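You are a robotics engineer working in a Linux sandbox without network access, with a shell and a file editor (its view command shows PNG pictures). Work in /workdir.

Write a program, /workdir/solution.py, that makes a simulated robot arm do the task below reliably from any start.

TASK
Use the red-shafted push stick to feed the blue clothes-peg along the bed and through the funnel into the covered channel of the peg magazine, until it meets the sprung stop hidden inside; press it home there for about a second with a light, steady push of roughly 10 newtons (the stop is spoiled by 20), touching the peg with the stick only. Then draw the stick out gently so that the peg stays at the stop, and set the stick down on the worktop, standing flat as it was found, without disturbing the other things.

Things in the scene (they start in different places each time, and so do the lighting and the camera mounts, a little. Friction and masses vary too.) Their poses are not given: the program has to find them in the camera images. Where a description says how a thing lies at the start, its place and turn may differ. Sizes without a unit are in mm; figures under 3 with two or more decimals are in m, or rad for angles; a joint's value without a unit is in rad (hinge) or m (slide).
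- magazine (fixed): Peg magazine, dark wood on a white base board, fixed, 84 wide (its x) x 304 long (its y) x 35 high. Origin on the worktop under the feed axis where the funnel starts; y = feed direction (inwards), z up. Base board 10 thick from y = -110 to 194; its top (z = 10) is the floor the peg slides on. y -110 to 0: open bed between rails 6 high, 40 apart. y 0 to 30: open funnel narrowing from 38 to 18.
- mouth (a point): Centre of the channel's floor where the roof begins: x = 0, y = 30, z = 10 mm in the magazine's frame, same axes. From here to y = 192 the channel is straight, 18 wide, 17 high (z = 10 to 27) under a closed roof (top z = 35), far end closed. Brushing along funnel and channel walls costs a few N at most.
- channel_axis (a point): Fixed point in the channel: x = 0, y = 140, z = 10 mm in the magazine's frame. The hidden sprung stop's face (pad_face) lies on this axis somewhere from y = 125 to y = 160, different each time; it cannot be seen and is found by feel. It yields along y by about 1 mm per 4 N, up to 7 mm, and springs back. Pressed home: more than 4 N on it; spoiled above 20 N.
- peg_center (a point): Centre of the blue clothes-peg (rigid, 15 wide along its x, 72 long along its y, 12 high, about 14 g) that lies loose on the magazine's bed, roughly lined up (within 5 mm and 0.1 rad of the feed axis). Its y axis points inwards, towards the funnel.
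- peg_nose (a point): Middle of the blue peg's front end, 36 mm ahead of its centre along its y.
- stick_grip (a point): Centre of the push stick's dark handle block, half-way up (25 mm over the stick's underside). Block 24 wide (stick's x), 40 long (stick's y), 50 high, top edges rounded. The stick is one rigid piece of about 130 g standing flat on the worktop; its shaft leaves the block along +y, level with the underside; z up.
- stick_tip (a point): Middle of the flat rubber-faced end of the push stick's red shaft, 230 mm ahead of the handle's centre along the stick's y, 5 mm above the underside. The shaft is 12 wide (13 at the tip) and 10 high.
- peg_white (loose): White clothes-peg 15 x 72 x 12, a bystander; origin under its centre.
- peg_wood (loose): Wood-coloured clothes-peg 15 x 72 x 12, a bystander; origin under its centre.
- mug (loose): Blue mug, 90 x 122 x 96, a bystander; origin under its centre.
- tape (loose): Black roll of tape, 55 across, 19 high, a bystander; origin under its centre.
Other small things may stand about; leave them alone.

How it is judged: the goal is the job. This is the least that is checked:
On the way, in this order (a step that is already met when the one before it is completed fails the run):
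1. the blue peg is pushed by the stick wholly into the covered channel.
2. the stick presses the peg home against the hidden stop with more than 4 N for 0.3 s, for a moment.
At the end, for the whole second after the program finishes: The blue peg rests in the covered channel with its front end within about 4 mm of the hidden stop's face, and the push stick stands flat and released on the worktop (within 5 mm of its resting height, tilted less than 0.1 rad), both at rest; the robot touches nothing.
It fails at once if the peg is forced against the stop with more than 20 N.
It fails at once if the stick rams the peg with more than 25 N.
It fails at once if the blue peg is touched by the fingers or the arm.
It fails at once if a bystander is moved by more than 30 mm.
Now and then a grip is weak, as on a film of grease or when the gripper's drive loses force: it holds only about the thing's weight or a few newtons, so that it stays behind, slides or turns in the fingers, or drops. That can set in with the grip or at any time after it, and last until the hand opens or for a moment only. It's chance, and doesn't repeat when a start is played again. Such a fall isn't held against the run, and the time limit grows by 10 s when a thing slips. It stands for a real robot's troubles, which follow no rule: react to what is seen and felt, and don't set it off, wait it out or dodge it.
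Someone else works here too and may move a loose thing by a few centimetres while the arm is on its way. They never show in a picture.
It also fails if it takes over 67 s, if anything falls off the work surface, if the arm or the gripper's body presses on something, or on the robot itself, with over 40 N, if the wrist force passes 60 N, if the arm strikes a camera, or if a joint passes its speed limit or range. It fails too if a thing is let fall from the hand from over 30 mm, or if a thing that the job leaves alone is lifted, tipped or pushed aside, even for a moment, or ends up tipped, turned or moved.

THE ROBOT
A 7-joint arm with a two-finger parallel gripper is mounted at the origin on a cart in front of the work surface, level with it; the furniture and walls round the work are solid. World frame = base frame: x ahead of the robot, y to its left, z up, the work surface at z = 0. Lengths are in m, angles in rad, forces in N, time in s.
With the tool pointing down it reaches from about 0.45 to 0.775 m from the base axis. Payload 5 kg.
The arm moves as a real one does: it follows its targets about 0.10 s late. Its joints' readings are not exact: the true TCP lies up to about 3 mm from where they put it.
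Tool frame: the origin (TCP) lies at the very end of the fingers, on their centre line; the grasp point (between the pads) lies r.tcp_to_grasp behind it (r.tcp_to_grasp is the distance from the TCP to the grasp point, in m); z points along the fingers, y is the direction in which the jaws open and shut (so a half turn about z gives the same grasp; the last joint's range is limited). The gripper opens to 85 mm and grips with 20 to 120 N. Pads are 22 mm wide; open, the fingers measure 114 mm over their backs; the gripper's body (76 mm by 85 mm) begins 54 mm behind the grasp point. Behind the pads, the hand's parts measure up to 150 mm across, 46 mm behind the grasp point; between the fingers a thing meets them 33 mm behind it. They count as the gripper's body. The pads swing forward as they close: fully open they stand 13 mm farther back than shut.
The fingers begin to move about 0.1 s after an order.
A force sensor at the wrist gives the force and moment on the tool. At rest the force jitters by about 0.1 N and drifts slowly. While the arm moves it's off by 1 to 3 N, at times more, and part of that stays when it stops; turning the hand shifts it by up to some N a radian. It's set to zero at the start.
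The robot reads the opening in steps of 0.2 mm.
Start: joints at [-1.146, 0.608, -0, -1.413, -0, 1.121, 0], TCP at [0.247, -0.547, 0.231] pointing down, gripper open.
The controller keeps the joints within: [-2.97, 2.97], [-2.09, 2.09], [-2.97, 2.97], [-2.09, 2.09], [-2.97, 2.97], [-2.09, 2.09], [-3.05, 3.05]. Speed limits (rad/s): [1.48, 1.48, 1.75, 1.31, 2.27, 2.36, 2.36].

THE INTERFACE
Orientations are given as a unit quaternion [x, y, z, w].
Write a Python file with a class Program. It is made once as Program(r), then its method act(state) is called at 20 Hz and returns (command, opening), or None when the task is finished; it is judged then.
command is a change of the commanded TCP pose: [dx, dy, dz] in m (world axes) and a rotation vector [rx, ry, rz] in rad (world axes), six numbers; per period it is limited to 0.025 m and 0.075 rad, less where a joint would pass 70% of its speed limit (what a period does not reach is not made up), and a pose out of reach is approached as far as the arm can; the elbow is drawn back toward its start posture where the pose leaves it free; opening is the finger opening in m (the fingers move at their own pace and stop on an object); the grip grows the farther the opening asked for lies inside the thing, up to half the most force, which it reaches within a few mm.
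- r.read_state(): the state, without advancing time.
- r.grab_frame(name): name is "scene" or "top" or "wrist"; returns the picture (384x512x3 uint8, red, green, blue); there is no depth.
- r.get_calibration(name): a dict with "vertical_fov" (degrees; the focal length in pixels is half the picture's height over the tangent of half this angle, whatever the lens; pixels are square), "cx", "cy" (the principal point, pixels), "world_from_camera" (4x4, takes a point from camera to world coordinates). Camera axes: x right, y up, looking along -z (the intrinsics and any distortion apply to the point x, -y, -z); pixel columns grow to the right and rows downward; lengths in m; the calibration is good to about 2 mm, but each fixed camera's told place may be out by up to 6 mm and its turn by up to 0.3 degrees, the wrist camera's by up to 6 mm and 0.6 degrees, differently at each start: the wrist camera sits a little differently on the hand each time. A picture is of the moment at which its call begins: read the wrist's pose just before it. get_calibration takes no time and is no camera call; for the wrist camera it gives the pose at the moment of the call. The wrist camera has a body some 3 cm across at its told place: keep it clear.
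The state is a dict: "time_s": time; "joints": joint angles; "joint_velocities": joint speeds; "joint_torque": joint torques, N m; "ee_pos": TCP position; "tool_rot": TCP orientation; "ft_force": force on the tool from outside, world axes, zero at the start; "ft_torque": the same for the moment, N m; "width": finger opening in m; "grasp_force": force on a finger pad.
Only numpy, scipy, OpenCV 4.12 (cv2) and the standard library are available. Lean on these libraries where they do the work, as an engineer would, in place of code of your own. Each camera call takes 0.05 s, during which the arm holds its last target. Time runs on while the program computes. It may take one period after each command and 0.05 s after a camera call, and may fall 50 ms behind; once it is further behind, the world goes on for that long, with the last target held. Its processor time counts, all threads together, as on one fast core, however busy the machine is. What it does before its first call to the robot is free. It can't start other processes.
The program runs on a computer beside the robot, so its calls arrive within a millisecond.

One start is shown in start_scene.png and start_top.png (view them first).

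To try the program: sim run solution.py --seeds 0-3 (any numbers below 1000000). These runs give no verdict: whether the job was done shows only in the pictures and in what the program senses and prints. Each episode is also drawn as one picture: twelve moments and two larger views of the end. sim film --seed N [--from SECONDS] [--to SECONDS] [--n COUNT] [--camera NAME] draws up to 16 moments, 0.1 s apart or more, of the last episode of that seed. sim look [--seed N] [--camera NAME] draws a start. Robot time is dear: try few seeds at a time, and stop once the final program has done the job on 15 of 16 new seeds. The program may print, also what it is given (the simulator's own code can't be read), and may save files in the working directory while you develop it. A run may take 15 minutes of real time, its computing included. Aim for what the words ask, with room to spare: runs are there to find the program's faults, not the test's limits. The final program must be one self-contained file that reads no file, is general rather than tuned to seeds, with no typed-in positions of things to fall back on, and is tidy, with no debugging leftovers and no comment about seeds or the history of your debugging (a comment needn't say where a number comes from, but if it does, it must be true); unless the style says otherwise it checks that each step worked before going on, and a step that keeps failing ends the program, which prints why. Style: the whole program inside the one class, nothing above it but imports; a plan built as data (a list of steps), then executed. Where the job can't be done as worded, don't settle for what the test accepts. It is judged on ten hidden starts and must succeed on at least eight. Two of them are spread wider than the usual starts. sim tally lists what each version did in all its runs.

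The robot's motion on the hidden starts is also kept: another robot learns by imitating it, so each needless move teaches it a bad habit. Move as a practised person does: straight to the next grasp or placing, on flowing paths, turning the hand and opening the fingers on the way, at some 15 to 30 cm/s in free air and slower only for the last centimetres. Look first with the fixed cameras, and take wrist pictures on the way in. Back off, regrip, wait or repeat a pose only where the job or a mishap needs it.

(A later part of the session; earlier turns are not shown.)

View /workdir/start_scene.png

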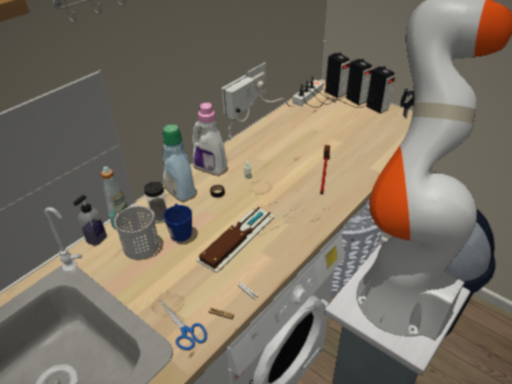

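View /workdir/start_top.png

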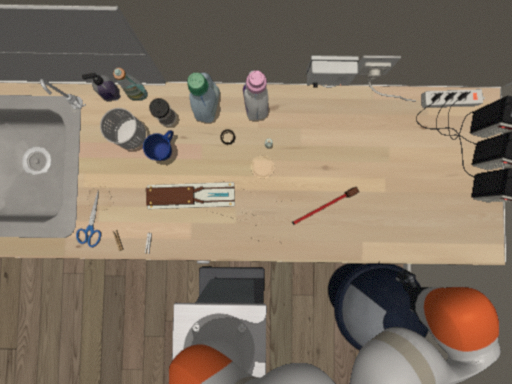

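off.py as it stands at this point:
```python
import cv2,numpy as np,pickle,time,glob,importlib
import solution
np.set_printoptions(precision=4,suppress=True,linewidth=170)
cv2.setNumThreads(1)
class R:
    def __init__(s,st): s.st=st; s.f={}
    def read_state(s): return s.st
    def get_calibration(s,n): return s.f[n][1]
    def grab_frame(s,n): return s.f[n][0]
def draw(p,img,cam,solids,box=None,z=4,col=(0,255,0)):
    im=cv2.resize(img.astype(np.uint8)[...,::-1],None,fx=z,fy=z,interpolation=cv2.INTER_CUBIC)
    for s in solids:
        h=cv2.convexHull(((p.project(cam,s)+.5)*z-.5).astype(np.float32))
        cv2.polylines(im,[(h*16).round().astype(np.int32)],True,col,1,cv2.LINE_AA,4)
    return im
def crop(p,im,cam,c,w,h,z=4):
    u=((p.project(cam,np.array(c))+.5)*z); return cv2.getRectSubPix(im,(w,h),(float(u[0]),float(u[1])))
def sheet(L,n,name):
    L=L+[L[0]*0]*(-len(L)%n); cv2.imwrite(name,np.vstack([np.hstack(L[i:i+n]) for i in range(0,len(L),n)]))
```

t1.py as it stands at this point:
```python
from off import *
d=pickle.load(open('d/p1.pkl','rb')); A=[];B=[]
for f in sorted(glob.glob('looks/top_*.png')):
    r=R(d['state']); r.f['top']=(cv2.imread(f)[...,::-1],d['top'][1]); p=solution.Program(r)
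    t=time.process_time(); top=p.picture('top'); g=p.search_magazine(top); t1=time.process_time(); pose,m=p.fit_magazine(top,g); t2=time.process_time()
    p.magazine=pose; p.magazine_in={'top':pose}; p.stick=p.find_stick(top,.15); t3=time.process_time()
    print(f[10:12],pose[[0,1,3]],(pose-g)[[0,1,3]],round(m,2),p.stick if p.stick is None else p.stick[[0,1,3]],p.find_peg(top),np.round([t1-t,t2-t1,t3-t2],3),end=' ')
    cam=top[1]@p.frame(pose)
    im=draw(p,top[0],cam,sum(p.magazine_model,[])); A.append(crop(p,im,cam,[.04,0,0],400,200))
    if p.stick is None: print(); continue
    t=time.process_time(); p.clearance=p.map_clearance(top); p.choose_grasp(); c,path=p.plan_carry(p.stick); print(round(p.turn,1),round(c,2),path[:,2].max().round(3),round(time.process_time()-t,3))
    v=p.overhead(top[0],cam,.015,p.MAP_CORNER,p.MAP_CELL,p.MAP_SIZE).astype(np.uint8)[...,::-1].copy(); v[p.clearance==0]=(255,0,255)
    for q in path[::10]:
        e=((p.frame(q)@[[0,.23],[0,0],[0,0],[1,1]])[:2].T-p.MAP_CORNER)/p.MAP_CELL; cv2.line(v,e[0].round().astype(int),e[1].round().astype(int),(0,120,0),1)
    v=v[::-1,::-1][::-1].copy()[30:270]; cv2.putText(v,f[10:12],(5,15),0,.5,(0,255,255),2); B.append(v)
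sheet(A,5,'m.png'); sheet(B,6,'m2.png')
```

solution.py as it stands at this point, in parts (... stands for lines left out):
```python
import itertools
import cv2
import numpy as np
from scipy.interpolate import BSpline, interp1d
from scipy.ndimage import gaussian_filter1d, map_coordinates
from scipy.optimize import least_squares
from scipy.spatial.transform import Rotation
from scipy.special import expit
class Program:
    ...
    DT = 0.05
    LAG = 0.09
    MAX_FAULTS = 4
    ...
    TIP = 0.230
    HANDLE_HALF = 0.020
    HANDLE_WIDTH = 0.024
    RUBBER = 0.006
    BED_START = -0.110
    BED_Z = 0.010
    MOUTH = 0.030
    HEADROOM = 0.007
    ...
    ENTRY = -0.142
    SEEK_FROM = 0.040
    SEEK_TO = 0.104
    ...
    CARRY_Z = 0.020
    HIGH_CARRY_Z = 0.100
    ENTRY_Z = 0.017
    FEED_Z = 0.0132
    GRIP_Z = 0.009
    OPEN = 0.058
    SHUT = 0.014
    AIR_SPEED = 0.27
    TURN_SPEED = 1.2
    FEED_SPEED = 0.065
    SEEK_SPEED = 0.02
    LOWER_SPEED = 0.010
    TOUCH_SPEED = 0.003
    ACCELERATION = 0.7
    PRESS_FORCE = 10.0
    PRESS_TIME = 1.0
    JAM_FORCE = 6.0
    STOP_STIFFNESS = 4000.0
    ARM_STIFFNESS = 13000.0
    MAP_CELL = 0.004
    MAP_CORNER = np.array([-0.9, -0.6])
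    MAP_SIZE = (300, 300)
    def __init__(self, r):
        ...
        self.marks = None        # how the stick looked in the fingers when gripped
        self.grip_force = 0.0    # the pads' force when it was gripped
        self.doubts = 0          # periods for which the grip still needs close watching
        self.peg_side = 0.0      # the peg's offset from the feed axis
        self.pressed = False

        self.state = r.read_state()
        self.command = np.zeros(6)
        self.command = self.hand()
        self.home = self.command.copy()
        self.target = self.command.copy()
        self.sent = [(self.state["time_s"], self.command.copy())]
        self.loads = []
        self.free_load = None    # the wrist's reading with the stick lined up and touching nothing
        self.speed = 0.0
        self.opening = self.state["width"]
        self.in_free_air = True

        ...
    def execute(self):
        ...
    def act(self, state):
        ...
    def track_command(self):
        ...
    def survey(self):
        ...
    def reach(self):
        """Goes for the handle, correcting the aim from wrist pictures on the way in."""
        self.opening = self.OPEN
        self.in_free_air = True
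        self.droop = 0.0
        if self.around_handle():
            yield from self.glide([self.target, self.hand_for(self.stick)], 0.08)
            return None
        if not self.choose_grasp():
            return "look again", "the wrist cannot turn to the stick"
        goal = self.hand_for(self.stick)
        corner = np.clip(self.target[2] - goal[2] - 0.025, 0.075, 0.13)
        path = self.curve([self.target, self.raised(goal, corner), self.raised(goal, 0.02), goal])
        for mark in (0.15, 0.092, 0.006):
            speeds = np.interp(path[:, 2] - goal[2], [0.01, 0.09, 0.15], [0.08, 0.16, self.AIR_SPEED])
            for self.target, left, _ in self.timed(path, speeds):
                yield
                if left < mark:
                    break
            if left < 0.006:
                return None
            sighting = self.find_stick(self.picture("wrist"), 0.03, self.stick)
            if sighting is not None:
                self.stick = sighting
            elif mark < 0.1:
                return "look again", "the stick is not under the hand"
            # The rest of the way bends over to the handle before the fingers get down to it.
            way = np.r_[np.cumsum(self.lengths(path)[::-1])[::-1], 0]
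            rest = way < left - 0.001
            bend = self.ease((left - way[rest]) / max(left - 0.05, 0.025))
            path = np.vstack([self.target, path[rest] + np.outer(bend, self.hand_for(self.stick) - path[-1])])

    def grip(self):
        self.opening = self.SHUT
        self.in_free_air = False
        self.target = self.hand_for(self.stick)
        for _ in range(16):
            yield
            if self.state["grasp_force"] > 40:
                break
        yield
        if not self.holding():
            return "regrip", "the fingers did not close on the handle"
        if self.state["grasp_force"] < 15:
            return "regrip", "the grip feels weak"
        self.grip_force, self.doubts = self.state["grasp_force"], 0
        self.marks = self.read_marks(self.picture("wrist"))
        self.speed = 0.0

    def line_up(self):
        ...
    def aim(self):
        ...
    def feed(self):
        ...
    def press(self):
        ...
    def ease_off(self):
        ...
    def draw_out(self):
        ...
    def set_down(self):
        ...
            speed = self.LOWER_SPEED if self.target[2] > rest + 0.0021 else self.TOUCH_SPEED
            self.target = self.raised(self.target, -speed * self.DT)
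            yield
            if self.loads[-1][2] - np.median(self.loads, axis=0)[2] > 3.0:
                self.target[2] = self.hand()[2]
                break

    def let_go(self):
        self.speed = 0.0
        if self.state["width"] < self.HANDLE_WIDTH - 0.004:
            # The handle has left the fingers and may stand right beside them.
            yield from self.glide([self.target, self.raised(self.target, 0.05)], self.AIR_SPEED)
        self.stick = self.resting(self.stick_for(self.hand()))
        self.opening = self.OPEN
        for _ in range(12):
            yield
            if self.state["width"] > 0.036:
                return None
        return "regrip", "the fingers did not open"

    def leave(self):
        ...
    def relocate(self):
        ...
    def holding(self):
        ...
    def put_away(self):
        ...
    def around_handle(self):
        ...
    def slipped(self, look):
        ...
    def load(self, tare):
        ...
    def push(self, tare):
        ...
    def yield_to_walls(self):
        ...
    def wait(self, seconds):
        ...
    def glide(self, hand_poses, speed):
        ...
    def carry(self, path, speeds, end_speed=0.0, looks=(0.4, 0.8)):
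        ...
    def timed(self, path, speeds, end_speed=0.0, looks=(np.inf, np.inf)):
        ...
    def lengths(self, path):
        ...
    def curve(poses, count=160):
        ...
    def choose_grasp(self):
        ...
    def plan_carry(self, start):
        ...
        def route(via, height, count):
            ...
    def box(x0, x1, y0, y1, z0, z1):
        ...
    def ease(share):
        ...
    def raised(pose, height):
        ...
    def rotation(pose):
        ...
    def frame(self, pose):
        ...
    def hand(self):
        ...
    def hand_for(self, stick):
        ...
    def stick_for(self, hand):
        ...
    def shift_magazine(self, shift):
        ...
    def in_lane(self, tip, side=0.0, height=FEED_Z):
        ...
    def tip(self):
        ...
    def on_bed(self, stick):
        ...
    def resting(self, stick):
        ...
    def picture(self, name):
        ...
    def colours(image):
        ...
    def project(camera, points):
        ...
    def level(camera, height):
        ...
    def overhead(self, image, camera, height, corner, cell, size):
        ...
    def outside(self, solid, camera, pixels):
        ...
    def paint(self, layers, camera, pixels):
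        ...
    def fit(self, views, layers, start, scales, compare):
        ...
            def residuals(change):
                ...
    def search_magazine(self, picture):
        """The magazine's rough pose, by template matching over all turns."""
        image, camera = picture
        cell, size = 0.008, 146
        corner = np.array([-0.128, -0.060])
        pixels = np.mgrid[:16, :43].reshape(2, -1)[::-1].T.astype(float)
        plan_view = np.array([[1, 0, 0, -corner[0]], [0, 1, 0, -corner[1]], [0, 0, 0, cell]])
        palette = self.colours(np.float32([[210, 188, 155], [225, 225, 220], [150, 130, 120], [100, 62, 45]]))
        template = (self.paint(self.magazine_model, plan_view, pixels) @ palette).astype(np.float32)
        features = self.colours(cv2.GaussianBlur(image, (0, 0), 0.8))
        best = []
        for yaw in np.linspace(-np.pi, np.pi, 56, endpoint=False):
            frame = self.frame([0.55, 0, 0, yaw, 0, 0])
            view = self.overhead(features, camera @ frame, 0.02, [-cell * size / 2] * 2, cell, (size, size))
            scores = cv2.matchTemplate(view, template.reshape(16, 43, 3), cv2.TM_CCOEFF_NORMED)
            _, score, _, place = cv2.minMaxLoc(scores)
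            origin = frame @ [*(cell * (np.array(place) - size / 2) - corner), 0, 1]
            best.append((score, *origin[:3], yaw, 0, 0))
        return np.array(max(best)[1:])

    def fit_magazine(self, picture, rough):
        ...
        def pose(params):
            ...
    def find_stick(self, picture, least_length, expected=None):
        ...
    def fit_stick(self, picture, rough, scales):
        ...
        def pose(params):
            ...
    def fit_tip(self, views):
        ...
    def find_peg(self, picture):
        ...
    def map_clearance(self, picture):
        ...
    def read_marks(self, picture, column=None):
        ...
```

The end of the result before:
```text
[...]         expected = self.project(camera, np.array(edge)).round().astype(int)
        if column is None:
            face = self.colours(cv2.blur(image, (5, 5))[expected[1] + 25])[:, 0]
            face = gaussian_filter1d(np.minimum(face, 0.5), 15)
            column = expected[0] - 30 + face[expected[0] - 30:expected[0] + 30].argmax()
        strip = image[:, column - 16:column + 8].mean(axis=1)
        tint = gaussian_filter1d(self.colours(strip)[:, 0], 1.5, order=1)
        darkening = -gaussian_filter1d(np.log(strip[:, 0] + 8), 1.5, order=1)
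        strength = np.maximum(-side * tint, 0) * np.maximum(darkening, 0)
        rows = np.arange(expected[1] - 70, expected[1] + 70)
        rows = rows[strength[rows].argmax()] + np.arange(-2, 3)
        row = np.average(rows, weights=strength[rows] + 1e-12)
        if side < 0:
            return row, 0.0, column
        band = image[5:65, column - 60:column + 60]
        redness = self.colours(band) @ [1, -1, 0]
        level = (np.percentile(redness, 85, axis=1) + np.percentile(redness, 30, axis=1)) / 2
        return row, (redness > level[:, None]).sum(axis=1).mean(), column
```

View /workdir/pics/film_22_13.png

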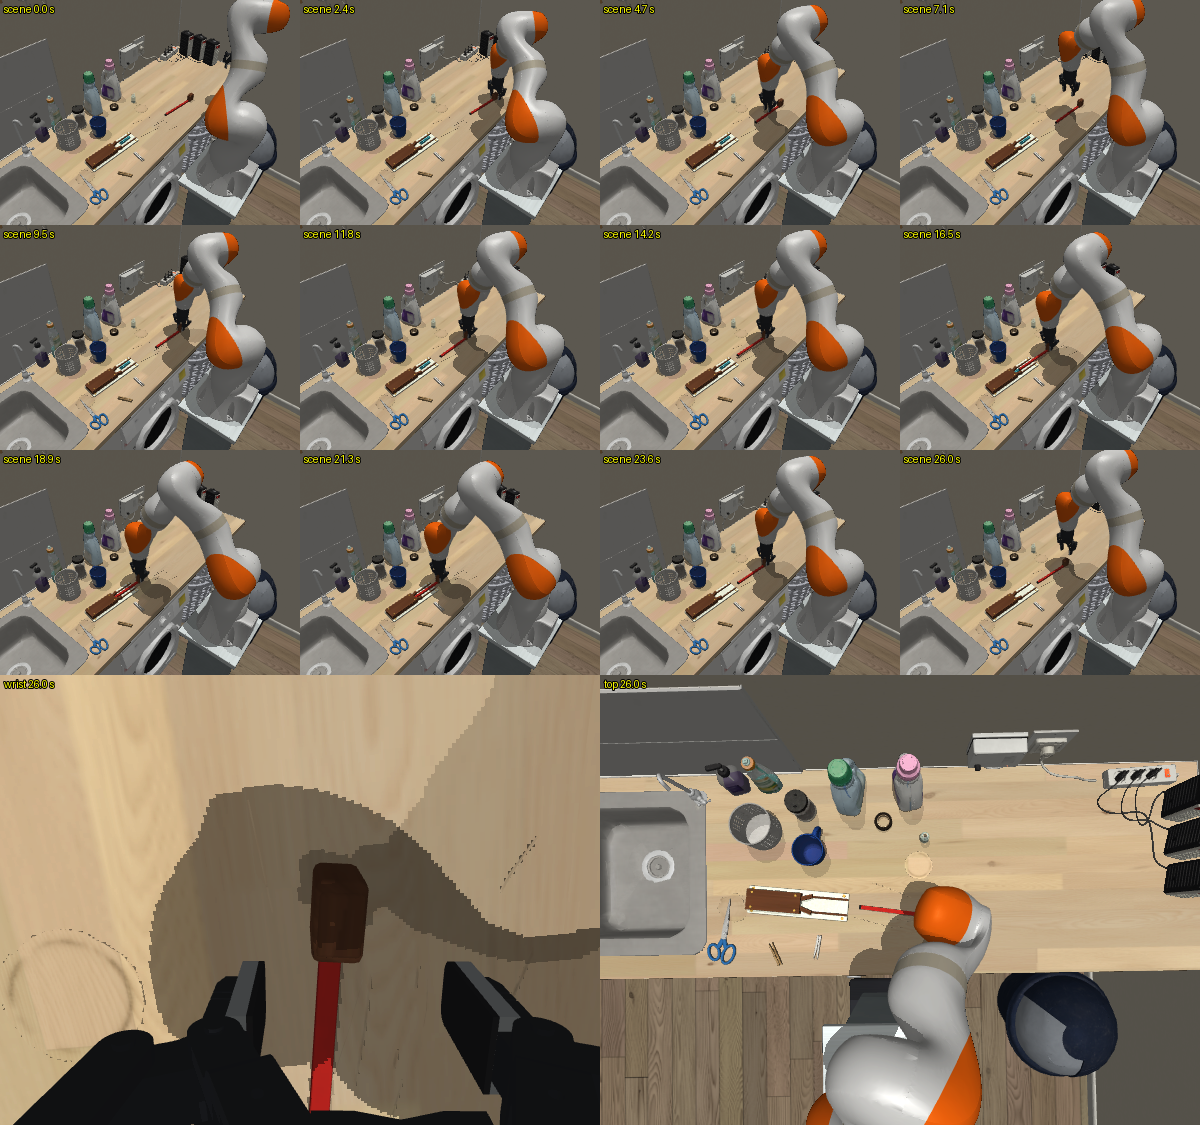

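```bash
cd /workdir; python3 - <<'E'
s=open('solution.py').read()
def rep(a,b,n=1):
    global s
    assert s.count(a)==n,(a,s.count(a)); s=s.replace(a,b)
rep("""        self.command = np.zeros(6)
        self.command = self.hand()
        self.home = self.command.copy()
        self.target = self.command.copy()
""","""        self.command = np.zeros(6)    # the hand pose commanded so far
        self.home = self.hand()
        self.command[:] = self.home
        self.target = self.home.copy()
""")
rep("""    def grip(self):
""",'''    def grip(self):
        """Closes on the handle and notes how a sound grip looks and feels."""
''')
rep("""    def let_go(self):
""",'''    def let_go(self):
        """Opens the fingers and notes where the stick should now be lying."""
''')
rep("""            path = np.vstack([self.target, path[rest] + np.outer(bend, self.hand_for(self.stick) - path[-1])])
""","""            shift = self.hand_for(self.stick) - path[-1]
            path = np.vstack([self.target, path[rest] + np.outer(bend, shift)])
""")
rep("""        features = self.colours(cv2.GaussianBlur(image, (0, 0), 0.8))
        best = []""","""        features = self.colours(cv2.GaussianBlur(image, (0, 0), 0.8))
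        best = []  # the search covers a square about the middle of the arm's workspace""")
open('solution.py','w').write(s)
E
cat > t7.py <<'E'
from off import *
def B(p,pic):
    bed=p.overhead(p.colours(pic[0]),pic[1]@p.frame(p.magazine_in['top']),.02,(-.11,-.018),.001,(138,37)); b=np.median(bed[...,0])-bed[...,0]
    return round(float(b.max()),2),int((b>max(.15,.4*b.max())).sum())
a=[];e=[]
for f in glob.glob('d/r_*.pkl'):
    d=pickle.load(open(f,'rb')); p=solution.Program(R(d['log'][0]['st'])); p.magazine_in=d['mag_in']
    T=[q for q in d['pics'] if q['name']=='top']; g=lambda q:(q['img'].astype(np.float32),q['cam'])
    a.append(B(p,g(T[1]))); e.append(B(p,g(T[-1])))
print('aim',sorted(a)[:6]); print('empty',sorted(e)[-4:])
d=pickle.load(open('d/p1.pkl','rb')); a=[]
for f in sorted(glob.glob('looks/top_*.png')):
    r=R(d['state']); r.f['top']=(cv2.imread(f)[...,::-1],d['top'][1]); p=solution.Program(r); top=p.picture('top'); p.magazine_in={'top':p.fit_magazine(top,p.search_magazine(top))[0]}; a.append(B(p,top))
print('looks',sorted(a)[:6])
E
python3 t7.py; sed -n 315,520p solution.py
```

```text
aim [(0.43, 589), (0.43, 678), (0.44, 562), (0.46, 630), (0.49, 511), (0.51, 529)]
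empty [(0.02, 0), (0.02, 0), (0.02, 0), (0.02, 0)]
looks [(0.4, 619), (0.43, 570), (0.44, 566), (0.44, 649), (0.44, 664), (0.45, 558)]
            self.yield_to_walls()

    def press(self):
        """Feels for the stop and holds the peg against it."""
        pose = self.stick_for(self.target)
        tare = np.median(self.loads, axis=0)
        held, stride = 0.0, self.SEEK_SPEED * self.DT
        for tick in range(200):
            if self.push(tare) < 1.5:
                tare = np.median(self.loads, axis=0)
                self.yield_to_walls()
            lacking = (self.PRESS_FORCE - self.push(tare)) / self.STOP_STIFFNESS
            # The command never leads the arm by more than the stop takes up at the wanted force.
            wanted = self.tip() - self.TIP + lacking + self.PRESS_FORCE / self.ARM_STIFFNESS
            pose[0] += np.clip(0.2 * lacking if held else wanted - pose[0], -3 * stride, stride)
            self.target = self.hand_for(pose)
            since = self.state["time_s"]
            yield
            if self.slipped(tick % 10 == 9):
                return "regrip", "the stick slipped in the fingers"
            steady = abs(self.push(tare) - self.PRESS_FORCE) < 2.0
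            held = held + self.state["time_s"] - since if steady else 0.0
            if held >= self.PRESS_TIME:
                if self.tip() < self.SEEK_FROM + 0.004:
                    return "retry", "the peg is stuck short of the stop"
                self.speed = 0.0
                return None
            if self.tip() > self.SEEK_TO:
                break
        return "regrip", "the stop was not felt"

    def ease_off(self):
        """Lets the stop spring back slowly; a slip under load could have flicked the peg off it."""
        start = self.stick_for(self.target)
        path = self.curve([start, self.in_lane(start[0] + self.TIP - 0.0065)])
        if (yield from self.carry(path, self.SEEK_SPEED, self.SEEK_SPEED)) or self.slipped(True):
            return "regrip", "the stick slipped in the fingers"
        self.pressed = True

    def draw_out(self):
        """Draws the stick clear of the magazine and brings it down to just above the worktop."""
        start = self.stick_for(self.target)
        tip = start[0] + self.TIP
        way = [self.in_lane(tip - 0.004), self.in_lane(tip - 0.008)]
        if tip > self.ENTRY + 0.04:
            way.append(self.in_lane(self.ENTRY + 0.025))
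        clear = min(self.ENTRY, tip - 0.02)
        path = self.curve([start, *way, self.in_lane(clear), self.in_lane(clear - 0.004, 0, 0.003)])
        drawn = start[0] - path[:, 0]
        speeds = np.interp(drawn, [0, 0.015, 0.06], [0.04, 0.09, 0.17])
        return (yield from self.carry(path, speeds, looks=(0.4, 0.5)))

    def set_down(self):
        """Lowers the stick until it is felt to rest."""
        self.in_free_air = False
        if not self.holding():
            return None
        pose = self.stick_for(self.target)
        if pose[2] > self.CARRY_Z + 0.01:
            yield from self.glide([self.target, self.raised(self.target, 0.025 - pose[2])], 0.1)
        rest = self.GRIP_Z + (self.BED_Z if self.on_bed(pose) else 0.0)
        while self.target[2] > rest - 0.0015:
            speed = self.LOWER_SPEED if self.target[2] > rest + 0.0021 else self.TOUCH_SPEED
            self.target = self.raised(self.target, -speed * self.DT)
            yield
            if self.loads[-1][2] - np.median(self.loads, axis=0)[2] > 3.0:
                self.target[2] = self.hand()[2]
                break

    def let_go(self):
        """Opens the fingers and notes where the stick should now be lying."""
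        self.speed = 0.0
        if self.state["width"] < self.HANDLE_WIDTH - 0.004:
            # The handle has left the fingers and may stand right beside them.
            yield from self.glide([self.target, self.raised(self.target, 0.05)], self.AIR_SPEED)
        self.stick = self.resting(self.stick_for(self.hand()))
        self.opening = self.OPEN
        for _ in range(12):
            yield
            if self.state["width"] > 0.036:
                return None
        return "regrip", "the fingers did not open"

    def leave(self):
        """Lifts the hand clear and checks the outcome."""
        self.in_free_air = True
        if self.target[2] < 0.09:
            yield from self.glide([self.target, self.raised(self.target, 0.1 - self.target[2])], 0.2)
        sighting = self.find_stick(self.picture("wrist"), 0.03, self.stick)
        if sighting is None:
            return "look again", "the stick is not seen standing under the hand"
        self.stick = sighting
        if self.find_peg(self.picture("top")) is not None:
            self.pressed = False
            return "retry", "the peg still shows outside the channel"
        if not self.put_away():
            return "retry", "the stick still lies on the magazine"

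    def relocate(self):
        """Finds the stick again: between the fingers, from above, or with the top camera."""
        self.in_free_air = True
        if self.around_handle():
            yield from self.wait(0.15)
            sighting = self.fit_stick(self.picture("wrist"), self.stick, (16, 8, 3))
            if sighting is not None:
                self.stick = sighting
                if self.around_handle():
                    return None
        above = self.raised(self.target, max(0.0, 0.16 - self.target[2]))
        above[4:] = 0
        yield from self.glide([self.target, above], self.AIR_SPEED)
        sighting = self.find_stick(self.picture("wrist"), 0.03)
        if sighting is None:
            yield from self.glide([self.target, self.raised(above, 0.06), self.home], self.AIR_SPEED)
            sighting = self.find_stick(self.picture("top"), 0.10)
        if sighting is None:
            return "look again", "the stick is not to be seen"
        self.stick = sighting

    # ------------------------------------------------------------------ feeling

    def holding(self):
        return self.opening == self.SHUT and abs(self.state["width"] - self.HANDLE_WIDTH) < 0.003

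    def put_away(self):
        return self.pressed and self.opening != self.SHUT and not self.on_bed(self.stick)

    def around_handle(self):
        """Whether the open fingers stand on either side of the handle."""
        hand = self.stick_for(self.hand())
        along, across = (np.linalg.inv(self.frame(self.stick)) @ [*hand[:3], 1])[:2]
        return (hand[2] < 0.04 and abs(along) < 0.035 and abs(across) < 0.01
                and abs(hand[3] - self.stick[3]) < 0.25)

    def slipped(self, look):
        """Whether the stick has left the fingers or, in a wrist picture, has moved in them.

        The picture is taken when asked for, and every other period while the grip sags.
        """
        if not self.holding() or self.state["grasp_force"] < 15:
            return True
        if self.state["grasp_force"] < 0.8 * self.grip_force and self.doubts < 4:
            self.doubts += 4
        self.doubts = max(self.doubts - 1, 0)
        if not look and self.doubts % 2 == 0:
            return False
        edge, width, _ = self.read_marks(self.picture("wrist"), self.marks[2])
        return abs(edge - self.marks[0]) > 1.8 or abs(width - self.marks[1]) > 1.4

    def load(self, tare):
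        """Force and moment on the tool, in the magazine's axes."""
        return self.rotation(self.magazine).apply((self.loads[-1] - tare).reshape(2, 3), inverse=True)

    def push(self, tare):
        return -self.load(tare)[0, 0]

    def yield_to_walls(self):
        """Steers the tip away from a wall, the floor or the roof that it rubs on."""
        force, moment = self.load(self.free_load)
        sideways = moment[2] / self.TIP
        upward = np.median([0, force[2], -moment[1] / self.TIP])
        sideways -= np.clip(sideways, -0.3, 0.3)
        upward -= np.clip(upward, -0.7, 0.7)
        self.shift_magazine([0, np.clip(2e-4 * sideways, -4e-4, 4e-4)])
        self.droop += np.clip(1e-4 * upward, -3e-4, 3e-4) / self.TIP

    # ------------------------------------------------------------------ moving

    def wait(self, seconds):
        for _ in range(round(seconds / self.DT)):
            yield

    def glide(self, hand_poses, speed):
        for self.target, _, _ in self.timed(self.curve(hand_poses), speed):
            yield

    def carry(self, path, speeds, end_speed=0.0, looks=(0.4, 0.8)):
        """Moves the stick along a path and watches it in the fingers."""
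        for pose, _, look in self.timed(path, speeds, end_speed, looks):
            self.target = self.hand_for(pose)
            yield
            if self.slipped(look):
                return "regrip", "the stick slipped in the fingers"

    def timed(self, path, speeds, end_speed=0.0, looks=(np.inf, np.inf)):
        """Gives, period by period, (pose, way left, whether to take a picture after it).

        `looks` holds the time of the first picture and the time between pictures.
        """
        lengths = np.maximum(self.lengths(path), 1e-7)
        way = np.r_[0, np.cumsum(lengths)]
        tangents = np.diff(path[:, :3], axis=0) / lengths[:, None]
        bends = np.linalg.norm(np.diff(tangents, axis=0), axis=1) / lengths[1:]
        cornering = np.sqrt(1.5 * self.ACCELERATION / np.maximum(np.pad(bends, 1), 1e-6))
        squares = np.minimum(speeds, cornering) ** 2
        squares[[0, -1]] = self.speed ** 2, end_speed ** 2
        ramp = 2 * self.ACCELERATION * way
        squares = np.minimum.accumulate(squares - ramp) + ramp
        squares = np.minimum.accumulate((squares + ramp)[::-1])[::-1] - ramp
        speeds = np.sqrt(np.maximum(squares, 1e-8))
        times = np.r_[0, np.cumsum(2 * lengths / (speeds[1:] + speeds[:-1]))]
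        sample = interp1d(times, np.c_[path, way[-1] - way, speeds], axis=0)
        t, (next_look, look_every) = 0.0, looks
        while t < times[-1]:
            behind = np.linalg.norm(self.target[:3] - self.state["ee_pos"]) > 0.2 * self.speed + 0.015
            t += self.DT / 3 if behind else self.DT
```

```bash
cd /workdir; python3 - <<'E'
s=open('solution.py').read()
def rep(a,b,n=1):
    global s
    assert s.count(a)==n,(a,s.count(a)); s=s.replace(a,b)
rep("""        held, stride = 0.0, self.SEEK_SPEED * self.DT
        for tick in range(200):
            if self.push(tare) < 1.5:
""","""        touched, held, stride = False, 0.0, self.SEEK_SPEED * self.DT
        for tick in range(200):
            touched = touched or self.push(tare) > 3.5
            if not touched and self.push(tare) < 1.5:
""")
open('solution.py','w').write(s)
E
md5sum solution.py; sim run solution.py --seeds 1000-1007
```

```text
442d98aaf6fca366725d915b6fe005b0  solution.py
seed 1000: ran (17.92 s, 0.32 s of it while the program computed)
  peaks (forces smoothed over 0.04 s; joint_speed as a share of its limit): {'wrist_N': 9.97, 'joint_speed': 0.56}; upsets: ['stick was moved 30 mm at 1.8 s']
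  printed:
    The peg is pressed home and the stick is set down.
seed 1001: ran (15.71 s, 0.41 s of it while the program computed)
  peaks (forces smoothed over 0.04 s; joint_speed as a share of its limit): {'wrist_N': 9.7, 'joint_speed': 0.7}; upsets: ['stick was moved 31 mm at 1.4 s']
  printed:
    The peg is pressed home and the stick is set down.
seed 1002: ran (15.72 s, 0.23 s of it while the program computed)
  peaks (forces smoothed over 0.04 s; joint_speed as a share of its limit): {'wrist_N': 13.03, 'joint_speed': 0.68}
  printed:
    The peg is pressed home and the stick is set down.
seed 1003: ran (16.29 s, 0.24 s of it while the program computed)
  peaks (forces smoothed over 0.04 s; joint_speed as a share of its limit): {'wrist_N': 10.4, 'joint_speed': 0.41}; upsets: ['stick was moved 34 mm at 0.9 s']
  printed:
    The peg is pressed home and the stick is set down.
seed 1004: ran (16.55 s, 0.25 s of it while the program computed)
  peaks (forces smoothed over 0.04 s; joint_speed as a share of its limit): {'wrist_N': 12.34, 'joint_speed': 0.53}; upsets: ['stick was moved 32 mm at 1.3 s']
  printed:
    The peg is pressed home and the stick is set down.
seed 1005: ran (16.42 s, 0.37 s of it while the program computed)
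  peaks (forces smoothed over 0.04 s; joint_speed as a share of its limit): {'wrist_N': 10.26, 'joint_speed': 0.5}
  printed:
    The peg is pressed home and the stick is set down.
seed 1006: ran (14.9 s, 0.15 s of it while the program computed)
  peaks (forces smoothed over 0.04 s; joint_speed as a share of its limit): {'wrist_N': 10.0, 'joint_speed': 0.61}; upsets: ['stick was moved 27 mm at 1.1 s']
  printed:
    The peg is pressed home and the stick is set down.
seed 1007: ran (17.91 s, 0.26 s of it while the program computed)
  peaks (forces smoothed over 0.04 s; joint_speed as a share of its limit): {'wrist_N': 10.49, 'joint_speed': 0.44}; upsets: ['stick was moved 19 mm at 1.3 s']
  printed:
    The peg is pressed home and the stick is set down.
seed 1000 drawn, picture: /workdir/pics/film_33_1000.png
seed 1001 drawn, picture: /workdir/pics/film_33_1001.png
seed 1002 drawn, picture: /workdir/pics/film_33_1002.png
seed 1003 drawn, picture: /workdir/pics/film_33_1003.png
seed 1004 drawn, picture: /workdir/pics/film_33_1004.png
seed 1005 drawn, picture: /workdir/pics/film_33_1005.png
seed 1006 drawn, picture: /workdir/pics/film_33_1006.png
seed 1007 drawn, picture: /workdir/pics/film_33_1007.png
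8 run
```

```bash
cd /workdir; sim run solution.py --seeds 1008-1015; cat > ends.py <<'E'
import cv2,numpy as np,glob,sys
A=[]
for s in range(int(sys.argv[1]),int(sys.argv[2])+1):
    im=cv2.imread(sorted(glob.glob(f'pics/film_*_{s}.png'))[-1])
    start=cv2.resize(im[60:200,40:240],(343,240)); end=cv2.resize(im[60:200,940:1140] if 0 else im[450+60:450+200,940:1140],(343,240))
    t=np.hstack([start,im[675+70:675+310,690:1030],cv2.resize(im[675:,140:520],(203,240))]); cv2.putText(t,str(s),(5,20),0,.7,(0,255,255),2); A.append(t)
cv2.imwrite('m.png',np.vstack([np.hstack(A[i:i+2]) for i in range(0,len(A),2)]))
E
python3 ends.py 1000 1015
```

View /workdir/m.png

```text
seed 1008: ran (17.05 s, 0.2 s of it while the program computed)
  peaks (forces smoothed over 0.04 s; joint_speed as a share of its limit): {'wrist_N': 10.07, 'joint_speed': 0.52}; upsets: ['stick was moved 19 mm at 1.3 s']
  printed:
    The peg is pressed home and the stick is set down.
seed 1009: ran (28.33 s, 0.28 s of it while the program computed)
  peaks (forces smoothed over 0.04 s; joint_speed as a share of its limit): {'wrist_N': 13.93, 'joint_speed': 0.45}; upsets: ['stick was moved 32 mm at 1.8 s']
  printed:
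    12.9 s, press: the stick slipped in the fingers; regrip.
    16.5 s, press: the stick slipped in the fingers; regrip.
    The peg is pressed home and the stick is set down.
seed 1010: ran (16.57 s, 0.22 s of it while the program computed)
  peaks (forces smoothed over 0.04 s; joint_speed as a share of its limit): {'wrist_N': 10.08, 'joint_speed': 0.57}
  printed:
    The peg is pressed home and the stick is set down.
seed 1011: ran (16.12 s, 0.12 s of it while the program computed)
  peaks (forces smoothed over 0.04 s; joint_speed as a share of its limit): {'wrist_N': 10.42, 'joint_speed': 0.6}; upsets: ['stick was moved 32 mm at 1.6 s']
  printed:
    The peg is pressed home and the stick is set down.
seed 1012: ran (16.82 s, 0.23 s of it while the program computed)
  peaks (forces smoothed over 0.04 s; joint_speed as a share of its limit): {'wrist_N': 10.17, 'joint_speed': 0.66}
  printed:
    The peg is pressed home and the stick is set down.
seed 1013: ran (16.81 s, 0.31 s of it while the program computed)
  peaks (forces smoothed over 0.04 s; joint_speed as a share of its limit): {'wrist_N': 10.05, 'joint_speed': 0.49}; upsets: ['stick was moved 30 mm at 1.7 s']
  printed:
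    The peg is pressed home and the stick is set down.
seed 1014: ran (14.97 s, 0.32 s of it while the program computed)
  peaks (forces smoothed over 0.04 s; joint_speed as a share of its limit): {'wrist_N': 11.58, 'joint_speed': 0.55}
  printed:
    The peg is pressed home and the stick is set down.
seed 1015: ran (20.47 s, 0.22 s of it while the program computed)
  peaks (forces smoothed over 0.04 s; joint_speed as a share of its limit): {'wrist_N': 10.27, 'joint_speed': 0.46}; upsets: ['stick was moved 29 mm at 1.6 s']
  printed:
    3.9 s, line_up: the stick slipped in the fingers; regrip.
    The peg is pressed home and the stick is set down.
seed 1008 drawn, picture: /workdir/pics/film_41_1008.png
seed 1009 drawn, picture: /workdir/pics/film_41_1009.png
seed 1010 drawn, picture: /workdir/pics/film_41_1010.png
seed 1011 drawn, picture: /workdir/pics/film_41_1011.png
seed 1012 drawn, picture: /workdir/pics/film_41_1012.png
seed 1013 drawn, picture: /workdir/pics/film_41_1013.png
seed 1014 drawn, picture: /workdir/pics/film_41_1014.png
seed 1015 drawn, picture: /workdir/pics/film_41_1015.png
8 run
```

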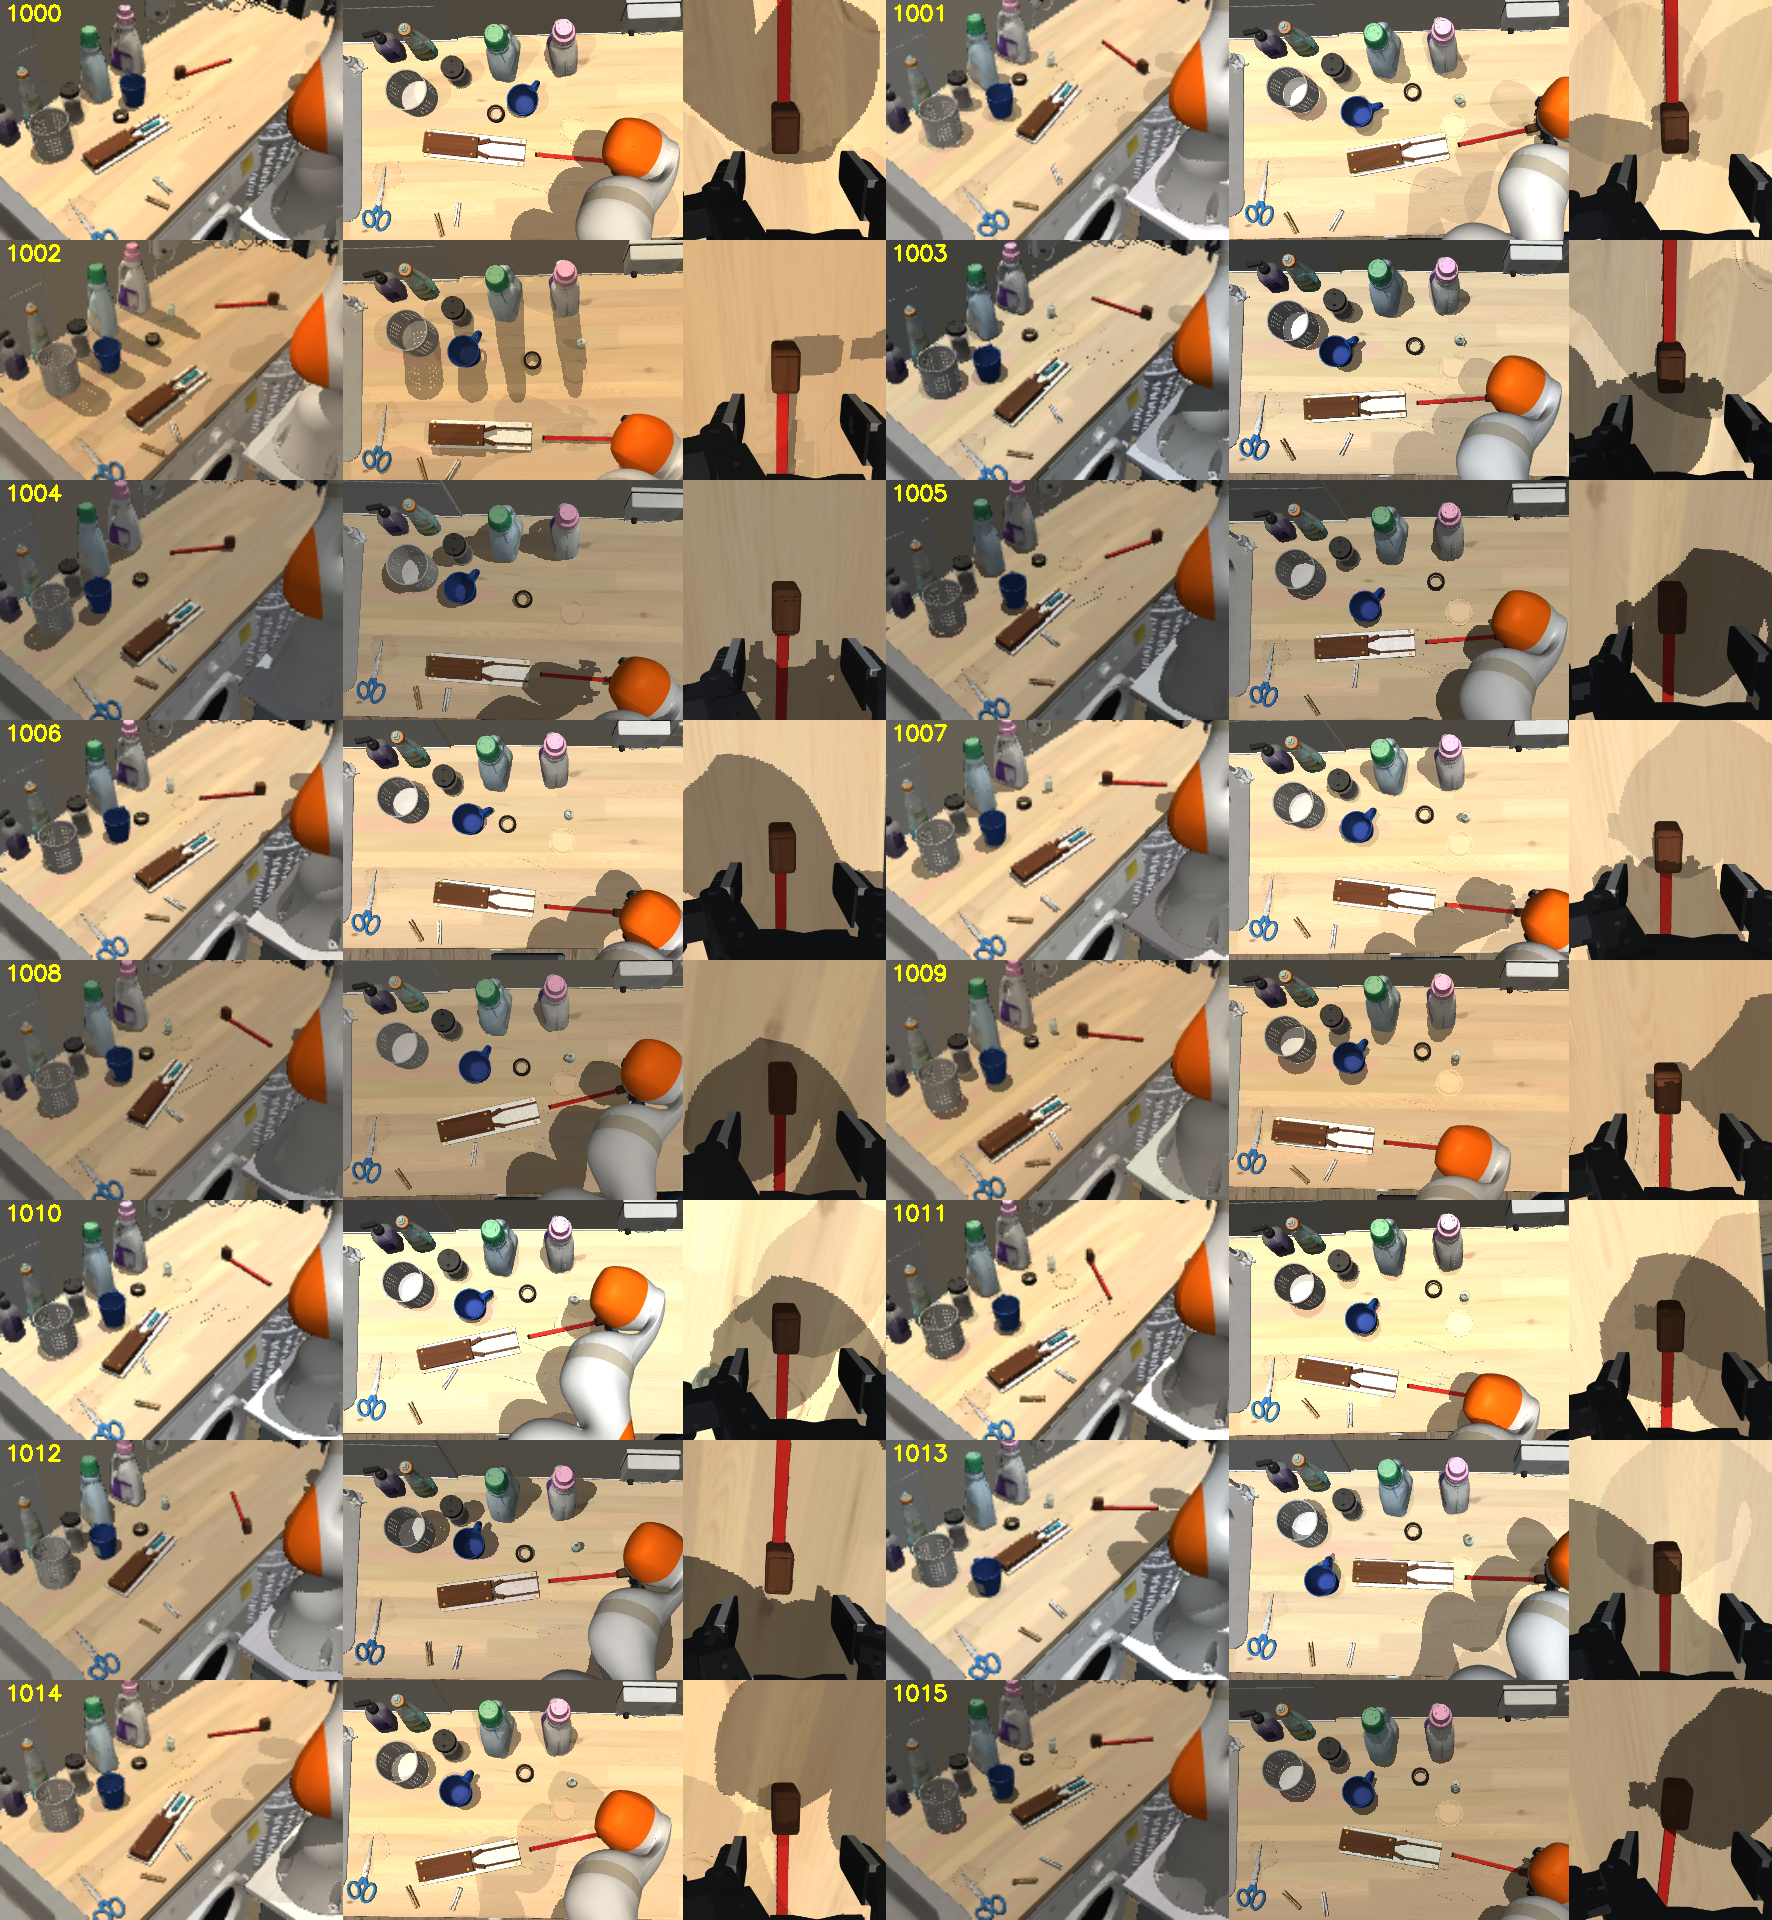

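```bash
cd /workdir; a=$(sim film --seed 1015 --from 17.8 --to 19.3 --n 16 --camera wrist | grep -o '/workdir.*png'); cp $a f1.png; b=$(sim film --seed 1010 --from 0 --to 16.5 --n 16 --camera scene | grep -o '/workdir.*png'); cp $b f2.png; sim tally
```

View /workdir/f1.png

View /workdir/f2.png

```text
versions 1-2: 4 runs
version 3, touch.py: 4 runs, on seeds 20-23; peak wrist force 41 N, highest fall 0 mm, largest shift of a thing to be left alone 0 mm
version 4, dbg.py: 4 runs, on seeds 25-26,34,41; peak wrist force 10 N, highest fall 0 mm, largest shift of a thing to be left alone 0 mm
version 5, wa.py: 1 runs, on seeds 1; peak wrist force 10 N, highest fall 0 mm, largest shift of a thing to be left alone 0 mm
version 6, wb.py: 1 runs, on seeds 2; peak wrist force 10 N, highest fall 1 mm, largest shift of a thing to be left alone 0 mm
version 7, wa.py: 2 runs, on seeds 4,16; peak wrist force 10 N, highest fall 2 mm, largest shift of a thing to be left alone 0 mm
version 8, wb.py: 2 runs, on seeds 5,18; peak wrist force 11 N, highest fall 6 mm, largest shift of a thing to be left alone 0 mm
version 9, wa.py: 2 runs, on seeds 11,29; peak wrist force 10 N, highest fall 0 mm, largest shift of a thing to be left alone 0 mm
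version 10, wb.py: 2 runs, on seeds 13,28; peak wrist force 10 N, highest fall 8 mm, largest shift of a thing to be left alone 0 mm
version 11, wc.py: 1 runs, on seeds 19; peak wrist force 10 N, highest fall 0 mm, largest shift of a thing to be left alone 0 mm
version 12, wa.py: 1 runs, on seeds 34; peak wrist force 10 N, highest fall 1 mm, largest shift of a thing to be left alone 0 mm
version 13, wb.py: 1 runs, on seeds 15; peak wrist force 14 N, highest fall 0 mm, largest shift of a thing to be left alone 0 mm
version 14, solution.py as it stands: 16 runs, on seeds 1000-1015; peak wrist force 14 N, highest fall 0 mm, largest shift of a thing to be left alone 0 mm
```

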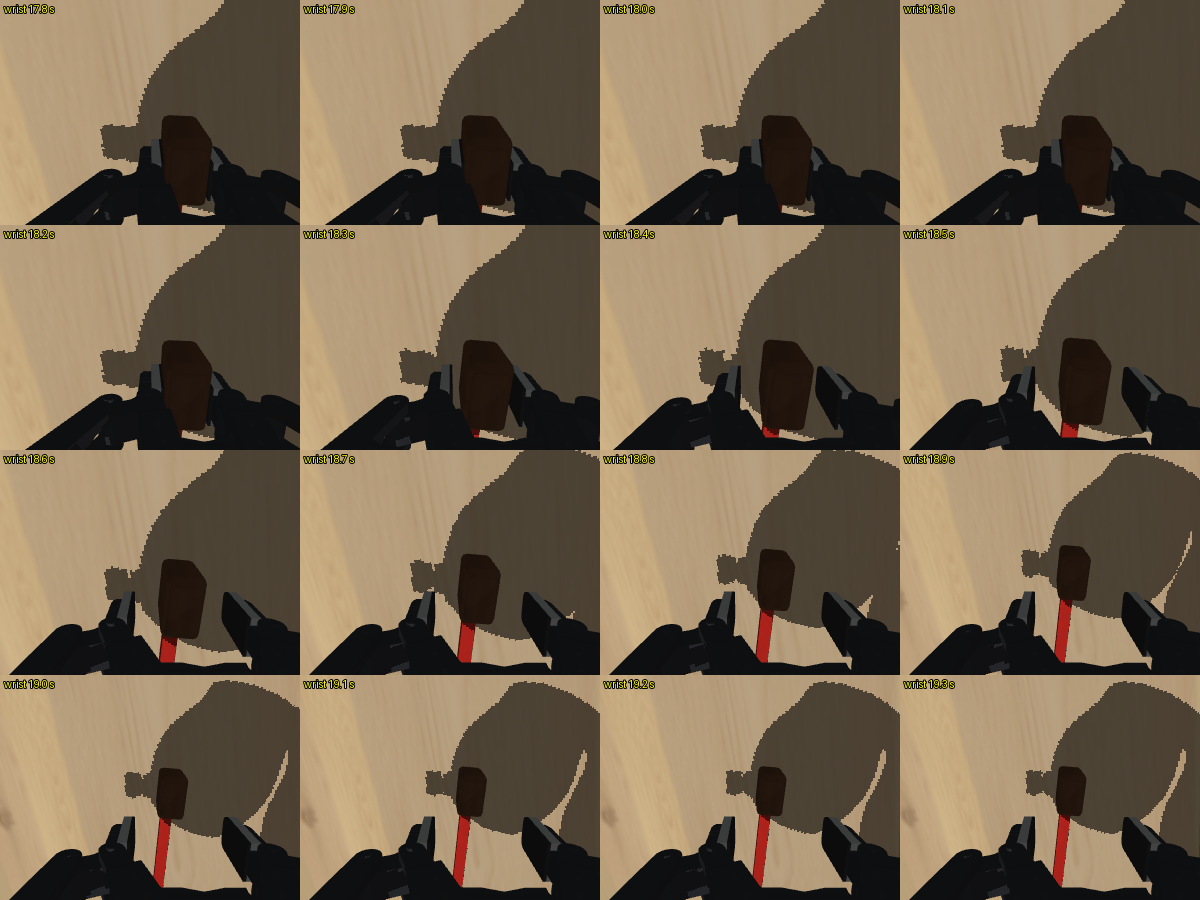

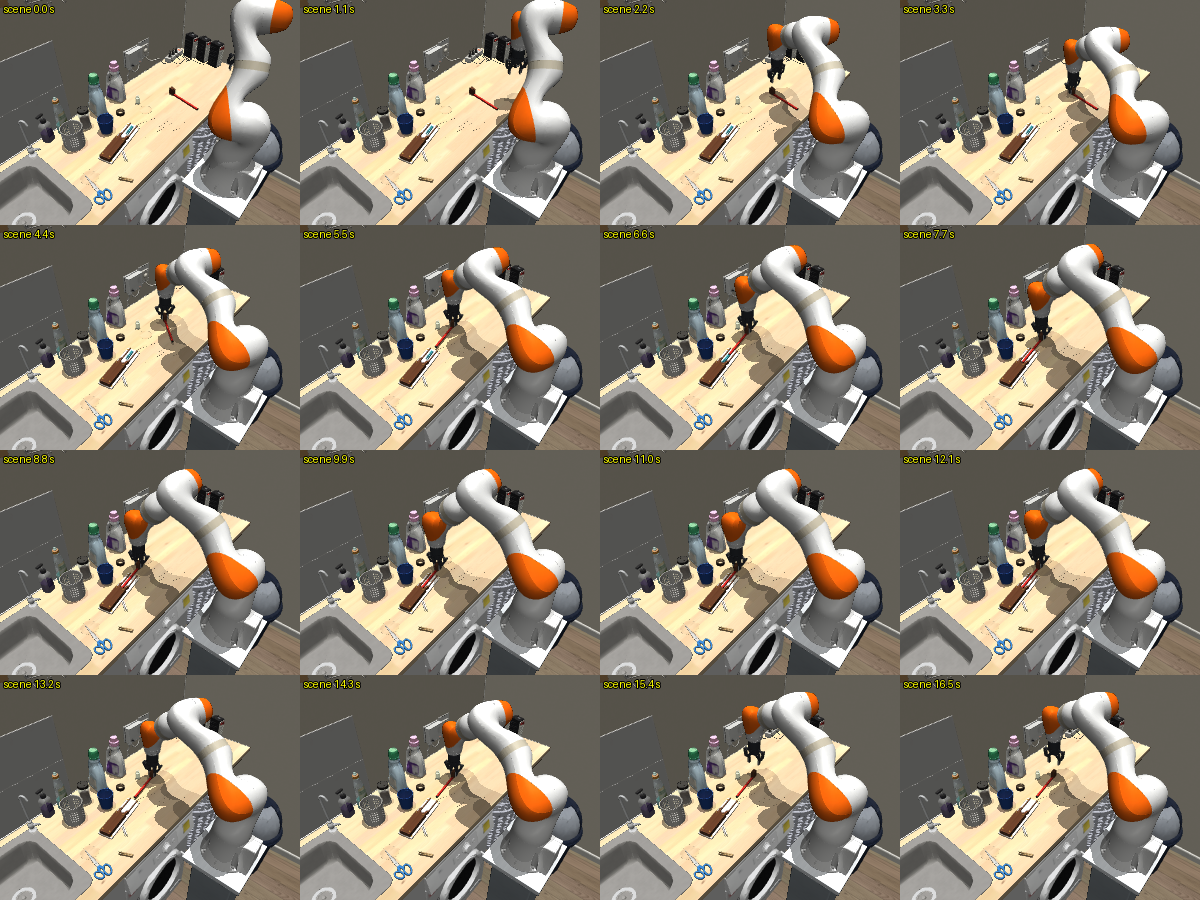

